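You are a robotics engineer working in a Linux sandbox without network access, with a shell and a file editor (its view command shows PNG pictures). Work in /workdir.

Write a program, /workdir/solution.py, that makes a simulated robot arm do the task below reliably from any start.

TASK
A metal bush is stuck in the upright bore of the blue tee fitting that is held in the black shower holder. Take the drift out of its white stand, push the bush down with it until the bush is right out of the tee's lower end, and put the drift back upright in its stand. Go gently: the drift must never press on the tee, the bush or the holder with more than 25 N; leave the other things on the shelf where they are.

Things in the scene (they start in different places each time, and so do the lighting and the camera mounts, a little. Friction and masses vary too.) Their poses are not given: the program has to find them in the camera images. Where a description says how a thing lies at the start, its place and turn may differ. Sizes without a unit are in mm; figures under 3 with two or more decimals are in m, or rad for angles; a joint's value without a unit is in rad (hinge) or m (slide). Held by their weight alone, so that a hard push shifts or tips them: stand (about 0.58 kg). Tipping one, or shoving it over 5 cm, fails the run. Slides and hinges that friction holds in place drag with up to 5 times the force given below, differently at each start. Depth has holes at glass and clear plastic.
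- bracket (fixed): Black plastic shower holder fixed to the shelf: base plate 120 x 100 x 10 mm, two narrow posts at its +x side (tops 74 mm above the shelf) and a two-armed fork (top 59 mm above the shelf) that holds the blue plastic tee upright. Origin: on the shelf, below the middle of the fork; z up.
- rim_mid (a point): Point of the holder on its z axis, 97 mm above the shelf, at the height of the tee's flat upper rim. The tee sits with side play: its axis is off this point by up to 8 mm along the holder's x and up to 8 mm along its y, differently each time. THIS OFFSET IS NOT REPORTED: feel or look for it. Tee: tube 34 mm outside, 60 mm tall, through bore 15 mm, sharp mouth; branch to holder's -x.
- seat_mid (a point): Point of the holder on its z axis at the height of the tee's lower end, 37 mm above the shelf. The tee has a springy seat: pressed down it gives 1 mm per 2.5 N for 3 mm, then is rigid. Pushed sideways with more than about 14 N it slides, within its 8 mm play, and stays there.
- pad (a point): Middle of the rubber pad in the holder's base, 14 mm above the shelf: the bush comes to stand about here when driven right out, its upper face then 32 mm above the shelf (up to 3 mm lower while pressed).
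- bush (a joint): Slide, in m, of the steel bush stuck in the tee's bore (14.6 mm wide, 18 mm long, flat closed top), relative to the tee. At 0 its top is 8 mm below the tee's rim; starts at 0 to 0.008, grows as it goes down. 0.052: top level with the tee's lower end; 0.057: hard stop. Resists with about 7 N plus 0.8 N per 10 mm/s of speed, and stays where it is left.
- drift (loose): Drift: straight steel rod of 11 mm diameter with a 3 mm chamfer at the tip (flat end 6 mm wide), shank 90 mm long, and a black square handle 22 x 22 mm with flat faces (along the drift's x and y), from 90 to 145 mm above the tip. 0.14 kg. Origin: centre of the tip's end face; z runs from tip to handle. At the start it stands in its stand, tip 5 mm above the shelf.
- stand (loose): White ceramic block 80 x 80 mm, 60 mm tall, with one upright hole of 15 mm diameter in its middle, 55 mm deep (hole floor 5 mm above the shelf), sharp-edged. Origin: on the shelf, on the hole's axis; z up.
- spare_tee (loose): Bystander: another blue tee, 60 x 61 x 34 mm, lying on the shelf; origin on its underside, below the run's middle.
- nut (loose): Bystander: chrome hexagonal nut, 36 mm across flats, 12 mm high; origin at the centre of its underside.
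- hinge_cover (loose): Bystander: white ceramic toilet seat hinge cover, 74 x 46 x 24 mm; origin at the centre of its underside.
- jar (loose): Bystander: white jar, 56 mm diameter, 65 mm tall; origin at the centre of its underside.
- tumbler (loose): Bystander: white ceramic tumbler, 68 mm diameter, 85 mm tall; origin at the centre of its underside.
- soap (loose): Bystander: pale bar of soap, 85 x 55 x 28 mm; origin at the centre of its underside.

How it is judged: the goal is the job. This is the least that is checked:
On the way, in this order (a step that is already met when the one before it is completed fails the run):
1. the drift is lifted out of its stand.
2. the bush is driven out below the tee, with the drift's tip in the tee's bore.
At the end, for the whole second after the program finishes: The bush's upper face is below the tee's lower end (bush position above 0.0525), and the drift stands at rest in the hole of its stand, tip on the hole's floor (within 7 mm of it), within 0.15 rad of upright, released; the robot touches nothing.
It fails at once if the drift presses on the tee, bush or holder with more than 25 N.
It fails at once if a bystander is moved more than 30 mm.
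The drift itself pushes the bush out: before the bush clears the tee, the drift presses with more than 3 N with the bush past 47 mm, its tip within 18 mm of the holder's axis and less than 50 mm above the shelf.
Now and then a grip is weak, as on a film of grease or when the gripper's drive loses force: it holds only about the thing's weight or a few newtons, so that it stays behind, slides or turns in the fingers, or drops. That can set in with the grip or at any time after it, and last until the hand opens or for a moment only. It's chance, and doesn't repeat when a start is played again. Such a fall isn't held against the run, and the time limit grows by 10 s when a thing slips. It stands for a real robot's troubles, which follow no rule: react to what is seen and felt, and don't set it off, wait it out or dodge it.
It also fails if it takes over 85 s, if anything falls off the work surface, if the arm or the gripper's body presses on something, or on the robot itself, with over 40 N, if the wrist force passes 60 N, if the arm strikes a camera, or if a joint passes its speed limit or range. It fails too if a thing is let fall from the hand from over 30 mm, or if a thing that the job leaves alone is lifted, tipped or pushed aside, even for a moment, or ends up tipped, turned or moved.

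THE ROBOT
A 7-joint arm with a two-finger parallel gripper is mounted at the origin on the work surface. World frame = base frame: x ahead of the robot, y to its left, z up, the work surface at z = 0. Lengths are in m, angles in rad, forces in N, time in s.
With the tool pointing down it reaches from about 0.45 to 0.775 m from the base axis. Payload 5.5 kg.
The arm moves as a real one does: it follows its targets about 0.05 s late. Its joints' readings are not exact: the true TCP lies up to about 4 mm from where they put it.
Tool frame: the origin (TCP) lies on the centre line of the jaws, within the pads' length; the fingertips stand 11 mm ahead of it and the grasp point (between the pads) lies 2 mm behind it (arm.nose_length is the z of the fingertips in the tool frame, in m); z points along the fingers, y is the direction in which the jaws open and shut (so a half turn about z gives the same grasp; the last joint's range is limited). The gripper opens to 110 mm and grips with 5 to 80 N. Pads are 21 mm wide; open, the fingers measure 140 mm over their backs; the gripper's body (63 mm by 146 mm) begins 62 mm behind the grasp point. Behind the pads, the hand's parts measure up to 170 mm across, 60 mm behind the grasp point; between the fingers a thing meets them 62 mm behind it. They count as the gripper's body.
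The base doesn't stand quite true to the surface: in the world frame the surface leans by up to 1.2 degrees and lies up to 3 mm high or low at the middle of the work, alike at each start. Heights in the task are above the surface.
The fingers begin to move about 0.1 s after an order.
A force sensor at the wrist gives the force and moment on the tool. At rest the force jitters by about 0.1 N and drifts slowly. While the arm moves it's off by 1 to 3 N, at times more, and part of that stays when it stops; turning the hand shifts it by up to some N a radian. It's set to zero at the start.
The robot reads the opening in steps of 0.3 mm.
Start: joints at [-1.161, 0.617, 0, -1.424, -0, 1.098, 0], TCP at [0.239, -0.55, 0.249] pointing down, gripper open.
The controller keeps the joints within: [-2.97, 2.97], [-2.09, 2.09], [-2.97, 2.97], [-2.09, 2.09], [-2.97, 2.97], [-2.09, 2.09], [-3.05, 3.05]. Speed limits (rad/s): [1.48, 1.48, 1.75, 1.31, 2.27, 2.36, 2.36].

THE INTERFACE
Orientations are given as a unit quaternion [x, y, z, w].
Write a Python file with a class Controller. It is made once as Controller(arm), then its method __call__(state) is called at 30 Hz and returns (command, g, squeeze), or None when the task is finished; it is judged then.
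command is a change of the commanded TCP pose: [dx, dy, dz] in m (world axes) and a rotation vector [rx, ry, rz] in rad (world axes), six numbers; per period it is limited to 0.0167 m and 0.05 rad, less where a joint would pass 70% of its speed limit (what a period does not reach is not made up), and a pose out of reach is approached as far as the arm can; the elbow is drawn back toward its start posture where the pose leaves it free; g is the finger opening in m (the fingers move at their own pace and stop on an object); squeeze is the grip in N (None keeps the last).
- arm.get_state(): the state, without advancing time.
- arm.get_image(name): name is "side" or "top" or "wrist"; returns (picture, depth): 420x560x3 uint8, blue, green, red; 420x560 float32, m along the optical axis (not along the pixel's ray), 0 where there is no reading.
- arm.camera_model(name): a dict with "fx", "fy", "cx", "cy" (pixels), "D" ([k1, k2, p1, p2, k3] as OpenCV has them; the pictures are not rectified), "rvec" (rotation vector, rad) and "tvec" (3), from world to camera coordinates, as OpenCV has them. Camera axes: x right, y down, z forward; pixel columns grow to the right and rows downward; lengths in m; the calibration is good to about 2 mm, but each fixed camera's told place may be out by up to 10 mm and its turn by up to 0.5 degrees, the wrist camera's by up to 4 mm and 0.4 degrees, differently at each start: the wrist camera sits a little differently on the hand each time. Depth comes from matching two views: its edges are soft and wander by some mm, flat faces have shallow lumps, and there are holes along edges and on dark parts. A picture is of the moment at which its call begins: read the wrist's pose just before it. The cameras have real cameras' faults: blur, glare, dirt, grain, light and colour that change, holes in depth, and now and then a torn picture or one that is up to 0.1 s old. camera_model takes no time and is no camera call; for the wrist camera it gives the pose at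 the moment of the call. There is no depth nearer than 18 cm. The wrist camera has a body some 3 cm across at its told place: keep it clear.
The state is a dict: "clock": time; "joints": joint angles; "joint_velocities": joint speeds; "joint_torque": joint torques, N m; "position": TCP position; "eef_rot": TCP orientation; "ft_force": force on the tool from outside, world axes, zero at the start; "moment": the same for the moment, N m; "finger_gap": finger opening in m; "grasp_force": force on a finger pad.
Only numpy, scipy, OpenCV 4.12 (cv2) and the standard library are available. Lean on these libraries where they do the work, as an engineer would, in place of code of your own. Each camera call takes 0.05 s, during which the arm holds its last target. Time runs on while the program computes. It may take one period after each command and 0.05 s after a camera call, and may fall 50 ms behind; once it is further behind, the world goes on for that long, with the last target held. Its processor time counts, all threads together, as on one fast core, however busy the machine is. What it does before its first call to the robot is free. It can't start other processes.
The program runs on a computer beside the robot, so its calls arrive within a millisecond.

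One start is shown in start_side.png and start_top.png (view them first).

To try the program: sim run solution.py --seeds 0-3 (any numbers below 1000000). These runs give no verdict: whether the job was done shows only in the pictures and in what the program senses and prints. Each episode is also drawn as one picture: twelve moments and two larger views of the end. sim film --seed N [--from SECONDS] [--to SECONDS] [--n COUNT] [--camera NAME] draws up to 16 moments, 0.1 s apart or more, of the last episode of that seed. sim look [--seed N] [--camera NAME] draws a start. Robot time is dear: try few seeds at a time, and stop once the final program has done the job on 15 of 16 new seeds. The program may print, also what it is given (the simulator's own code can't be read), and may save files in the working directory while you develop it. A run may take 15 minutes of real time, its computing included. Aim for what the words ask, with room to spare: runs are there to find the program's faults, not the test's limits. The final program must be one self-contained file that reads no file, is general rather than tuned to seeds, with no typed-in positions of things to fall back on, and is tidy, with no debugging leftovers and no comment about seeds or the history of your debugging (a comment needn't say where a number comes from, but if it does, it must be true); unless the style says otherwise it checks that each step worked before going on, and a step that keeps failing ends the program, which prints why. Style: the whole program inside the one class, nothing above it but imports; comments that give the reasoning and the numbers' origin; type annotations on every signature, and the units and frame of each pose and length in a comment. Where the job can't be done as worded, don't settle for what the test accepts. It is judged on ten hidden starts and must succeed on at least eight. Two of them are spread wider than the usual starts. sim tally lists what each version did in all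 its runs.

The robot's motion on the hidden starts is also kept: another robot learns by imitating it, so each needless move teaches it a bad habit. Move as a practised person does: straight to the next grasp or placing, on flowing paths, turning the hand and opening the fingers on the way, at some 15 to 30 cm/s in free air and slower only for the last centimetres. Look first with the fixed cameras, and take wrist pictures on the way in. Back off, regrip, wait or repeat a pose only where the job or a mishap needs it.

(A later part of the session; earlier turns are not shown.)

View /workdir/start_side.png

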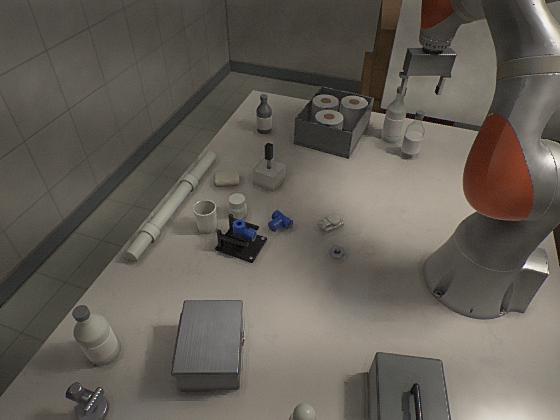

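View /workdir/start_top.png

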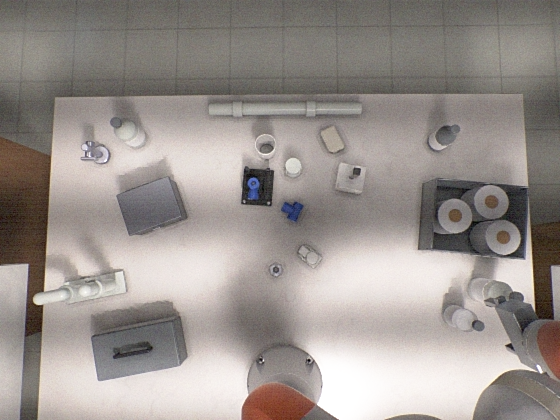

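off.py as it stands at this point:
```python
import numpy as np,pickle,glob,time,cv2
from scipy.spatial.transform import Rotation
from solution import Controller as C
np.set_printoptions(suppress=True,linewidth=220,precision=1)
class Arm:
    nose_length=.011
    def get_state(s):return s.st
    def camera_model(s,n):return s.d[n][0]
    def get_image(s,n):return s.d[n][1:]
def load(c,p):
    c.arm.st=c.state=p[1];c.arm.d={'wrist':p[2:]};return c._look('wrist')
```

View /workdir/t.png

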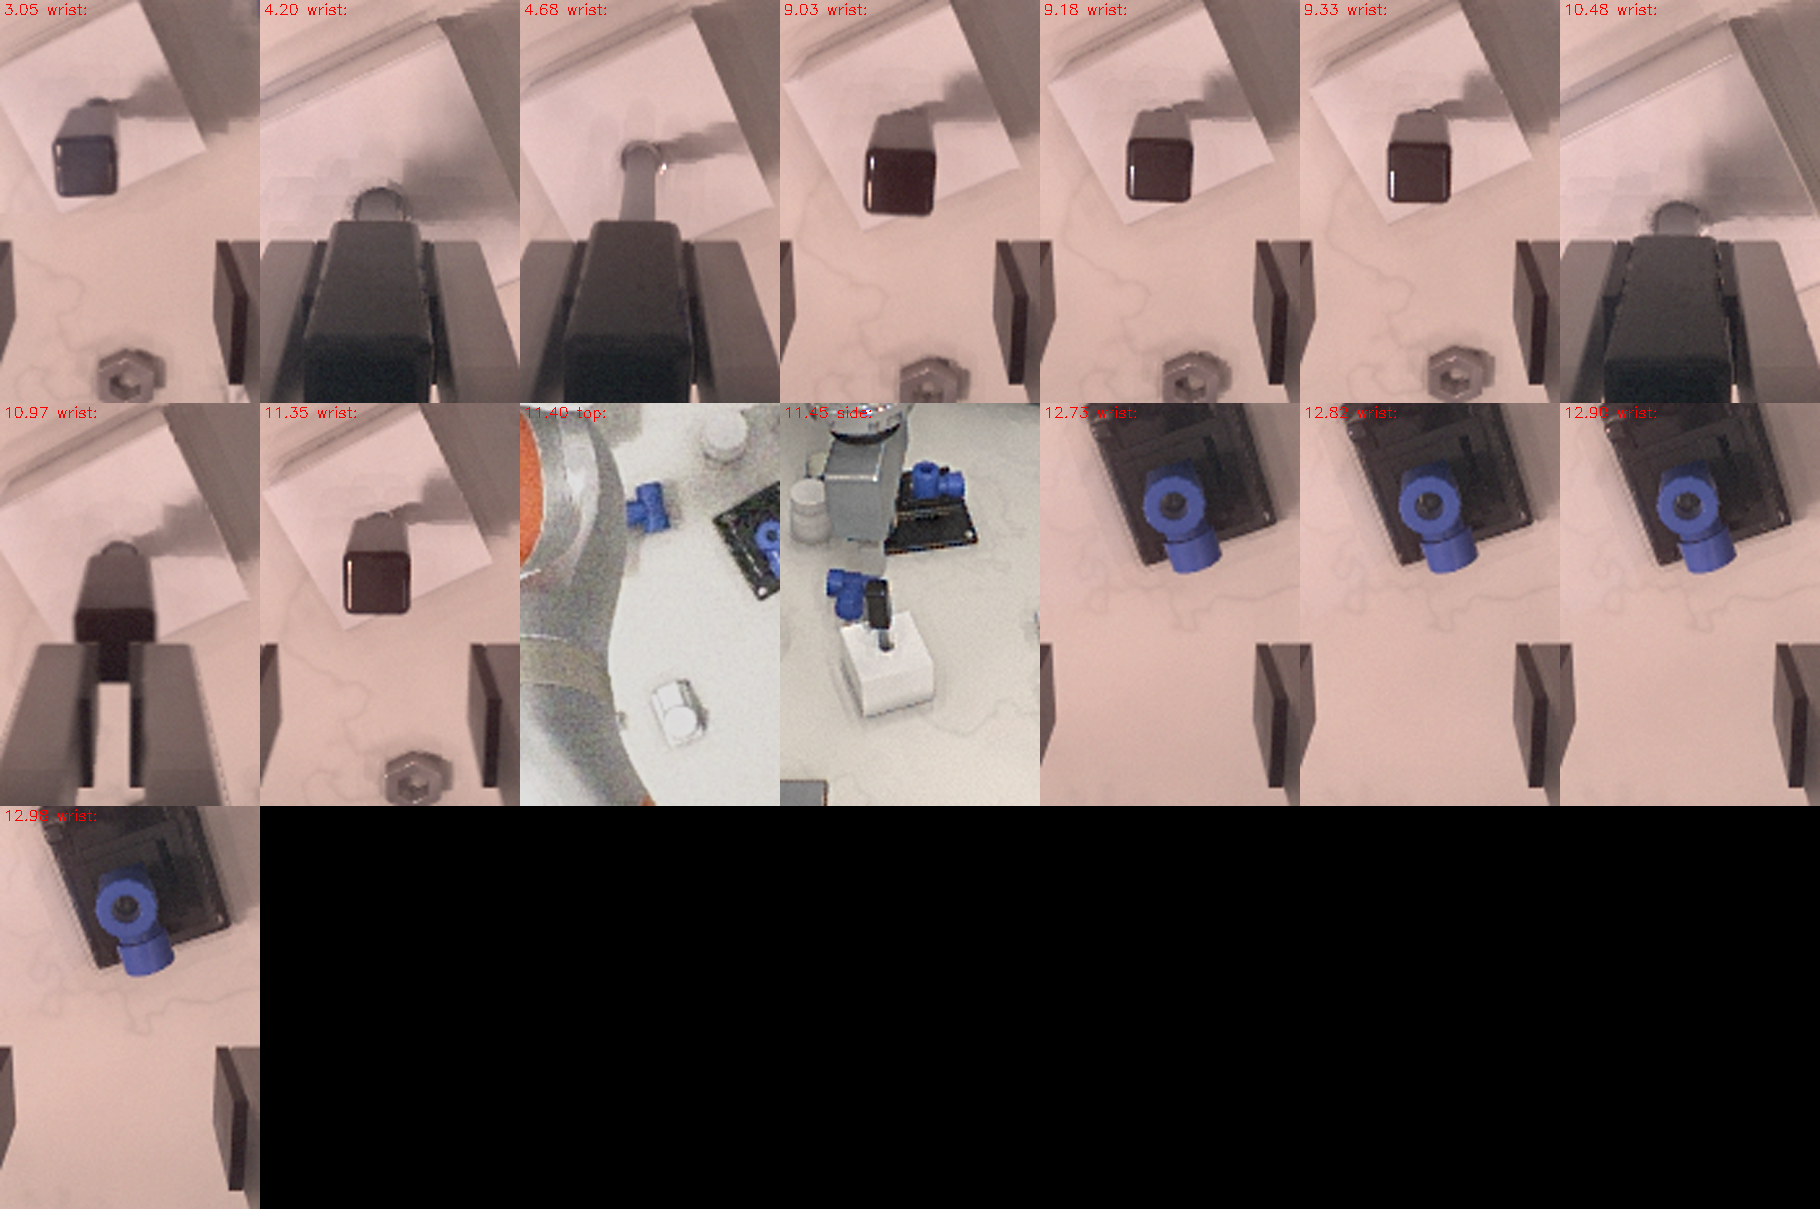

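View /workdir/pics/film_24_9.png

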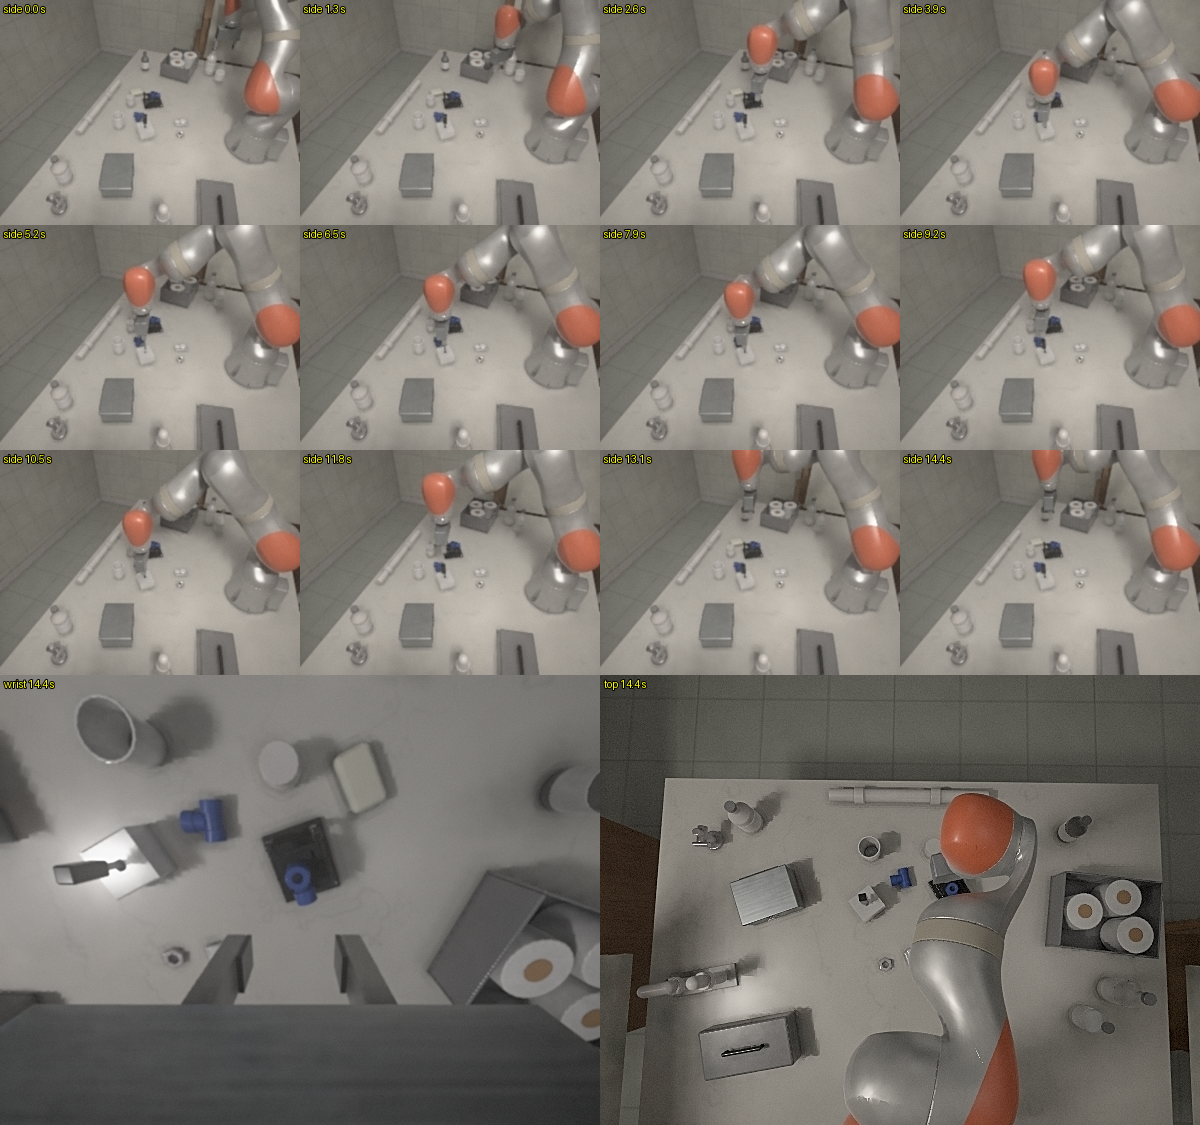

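```bash
cd /workdir; python3 - <<'E'
import pickle,glob
for f in sorted(glob.glob('data/run_*')):
    ev=pickle.load(open(f,'rb'))[2];print(f);print('\n'.join('  '+e for e in ev if ('standing' in e or 'held' in e) and float(e.split()[0])<9))
E
cat > pv2.py <<'E'
from off import *
import sys
rows=[]
for f in sys.argv[1:]:
    log,pics,ev,info=pickle.load(open(f,'rb'));c=C(Arm());c.__dict__.update(info);o=[]
    for p in pics[3:10]:
        im=cv2.resize(p[3][150:305,230:330],None,fx=2.6,fy=2.6,interpolation=cv2.INTER_CUBIC);im=np.clip(im/np.percentile(im,95)*220,0,255).astype(np.uint8)
        cv2.putText(im,'%.2f'%p[1]['clock'],(3,14),0,.5,(0,0,255));o.append(im)
    rows.append(np.hstack(o))
cv2.imwrite('t.png',np.vstack(rows))
E
python3 pv2.py data/run_840_920.pkl data/run_791_683.pkl data/run_512_927.pkl
```

View /workdir/t.png

```text
data/run_020_648.pkl
  1.82 standing (array([583.4, -71. , 145.8]), array([ 17.9, -14.1,  -0.7]), -16) [580.7 -70.3  56.2] q 0.89
  2.30 standing (array([585.1, -66.9, 146.4]), array([33.5, 31.8, -0.8]), -16) [580.8 -70.8  56.9] q 0.67
  2.55 standing (array([585.4, -67.5, 146.9]), array([39.2, 30.1, -1.1]), -19) [580.9 -71.2  57.4] q 0.71
  4.18 held [ -1.5  -0.2 106.4] hold 106.4 q 0.72
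  5.37 held [ -1.7  -0.2 106.3] hold 106.3 q 0.73
  5.55 held [ -1.5  -0.5 106.3] hold 106.3 q 0.70
  7.27 held [ -1.5  -0.5 106.4] hold 106.4 q 0.61
data/run_101_004.pkl
  2.95 standing (array([619.6, 263. , 151.5]), array([-27.1,  -6.2,  -0.3]), -1) [624.  262.3  62.5] q 0.66
  3.40 standing (array([620.2, 262.4, 152.5]), array([-15.3,   4.7,   0. ]), -5) [623.2 262.1  63.1] q 0.55
  3.62 standing (array([619.7, 262.3, 153. ]), array([-22.1,   2.9,  -0.1]), -8) [624.2 262.8  63.5] q 0.62
  5.25 held [ -1.4  -0.4 106.6] hold 106.6 q 0.64
  6.60 held [ -2.    0.2 106.4] hold 106.4 q 0.73
  6.82 held [ -1.3   2.6 106.5] hold 106.5 q 0.60
  8.47 held [ -1.3   2.7 105.9] hold 106.0 q 0.45
data/run_184_621.pkl
  1.58 standing (array([ 588.4, -172.1,  145.6]), array([  6.9, -23.7,  -0.7]), -16) [ 585.8 -170.1   56.3] q 0.84
  2.03 standing (array([ 591.1, -175.9,  145.8]), array([ 46.2, -41.1,  -2.9]), -12) [ 584.8 -169.7   56.6] q 0.63
  2.25 standing (array([ 591.4, -175.2,  146.1]), array([ 44.9, -36. ,  -2.6]), -13) [ 585.  -169.8   57. ] q 0.69
  3.88 held [ -1.7  -0.5 106.6] hold 106.6 q 0.71
  5.50 held [ -1.6  -0.3 106.3] hold 106.3 q 0.74
  5.72 held [ -1.4  -1.7 106.3] hold 106.4 q 0.66
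  5.87 held [ -1.1  -0.3 106.3] hold 106.3 q 0.75
  7.55 held [ -1.1  -0.3 106.4] hold 106.4 q 0.60
data/run_274_014.pkl
  1.68 standing (array([ 599.8, -141.4,  146. ]), array([ 13. , -19.8,  -0.6]), -50) [ 597.4 -139.9   56.5] q 0.77
  2.13 standing (array([ 599.5, -138.3,  146. ]), array([21.4, 14.4, -0.2]), -48) [ 597.3 -140.2   56.4] q 0.44
  2.38 standing (array([ 602.6, -133.5,  146. ]), array([22.1, 16.6, -0.3]), -52) [ 597.2 -140.    56.5] q 0.48
  2.53 standing (array([ 599.7, -136.5,  146. ]), array([28.5, 28.9, -0.6]), -52) [ 596.9 -140.4   56.5] q 0.51
  4.17 held [ -2.   -0.2 106.4] hold 106.4 q 0.59
  5.42 held [ -2.2   0.1 106. ] hold 106.0 q 0.67
  5.67 held [ -2.    0.7 106. ] hold 106.0 q 0.59
  7.35 held [ -2.    0.5 106.3] hold 106.3 q 0.49
data/run_512_927.pkl
  2.78 standing (array([568.3, 235.2, 152.3]), array([14.1, -2. , -0.2]), 64) [566.7 234.3  62.8] q 0.54
  3.23 standing (array([569.8, 234.7, 152.9]), array([26.3,  9.7, -0.4]), 67) [565.8 234.7  63.3] q 0.80
  3.45 standing (array([572.7, 237. , 153.1]), array([58.9, 37.1, -2.2]), 67) [565.8 234.7  63.6] q 0.75
  3.60 standing (array([572. , 238.7, 153.1]), array([70. , 32. , -2.9]), 66) [566.  234.8  63.6] q 0.78
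  5.23 held [ -0.1  -2.  104.9] hold 104.9 q 0.76
  6.75 held [ -0.5  -2.  105.7] hold 105.7 q 0.65
  6.97 held [ -0.2  -1.8 104.6] hold 104.6 q 0.54
  8.65 held [ -0.3  -2.2 119.1] hold 119.1 q 0.50
data/run_707_557.pkl
  1.32 standing (array([ 531.7, -229.9,  145.3]), array([  1.7, -20.6,  -0.7]), -66) [ 530.  -227.3   55.9] q 0.91
  1.73 standing (array([ 530.7, -229.9,  145.1]), array([ 1.2, -7.1, -0.2]), -63) [ 529.8 -228.    55.4] q 0.73
  1.95 standing (array([ 530.5, -230. ,  144.8]), array([ 3.7, -8.8, -0.3]), -67) [ 529.8 -228.1   55.3] q 0.76
  3.58 held [ -2.2  -0.5 105.4] hold 105.4 q 0.74
  5.00 held [ -2.2  -0.4 105.5] hold 105.5 q 0.62
  5.22 held [ -1.8  -0.5 105.5] hold 105.5 q 0.71
  5.37 held [ -2.3  -0.2 105.5] hold 105.5 q 0.78
  7.05 held [ -2.2  -0.2 105.5] hold 105.5 q 0.68
data/run_791_683.pkl
  2.42 standing (array([541.6, 120. , 149.7]), array([ 0.5, -5.5, -0.1]), 16) [540.6 120.2  59.5] q 0.80
  2.83 standing (array([541. , 118.4, 150. ]), array([ 7.6,  4.8, -0. ]), 15) [539.7 119.5  59.7] q 0.59
  3.05 standing (array([540.6, 118. , 150.3]), array([23.4,  3.8, -0.4]), 14) [539.1 119.4  60. ] q 0.68
  4.68 held [ -6.4  -1.4 118.4] hold 118.6 q 0.67
data/run_840_920.pkl
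  1.12 standing (array([ 448.9, -237.8,  146.6]), array([  4.8, -25.1,  -0.9]), -44) [ 447.3 -235.3   57. ] q 0.85
  1.57 standing (array([ 448. , -238. ,  146.1]), array([  3.2, -21.3,  -0.7]), -42) [ 447.4 -235.2   56.3] q 0.68
  1.75 standing (array([ 448. , -237.9,  146.1]), array([  4.1, -19.1,  -0.6]), -44) [ 447.2 -235.4   56.4] q 0.69
  3.38 held [ -3.9  -1.  121.6] hold 121.6 q 0.68
  7.50 standing (array([ 456.8, -243. ,  145.2]), array([ 77.6, -51.2,  -6.2]), -44) [ 446.9 -235.5   56.3] q 0.78
  7.65 standing (array([ 456.9, -242.8,  145.3]), array([ 80. , -51.7,  -6.5]), -45) [ 446.8 -235.4   56.4] q 0.80
  7.80 standing (array([ 456.9, -242.8,  145.4]), array([ 80., -45.,  -6.]), -44) [ 446.3 -235.4   56.6] q 0.80
```

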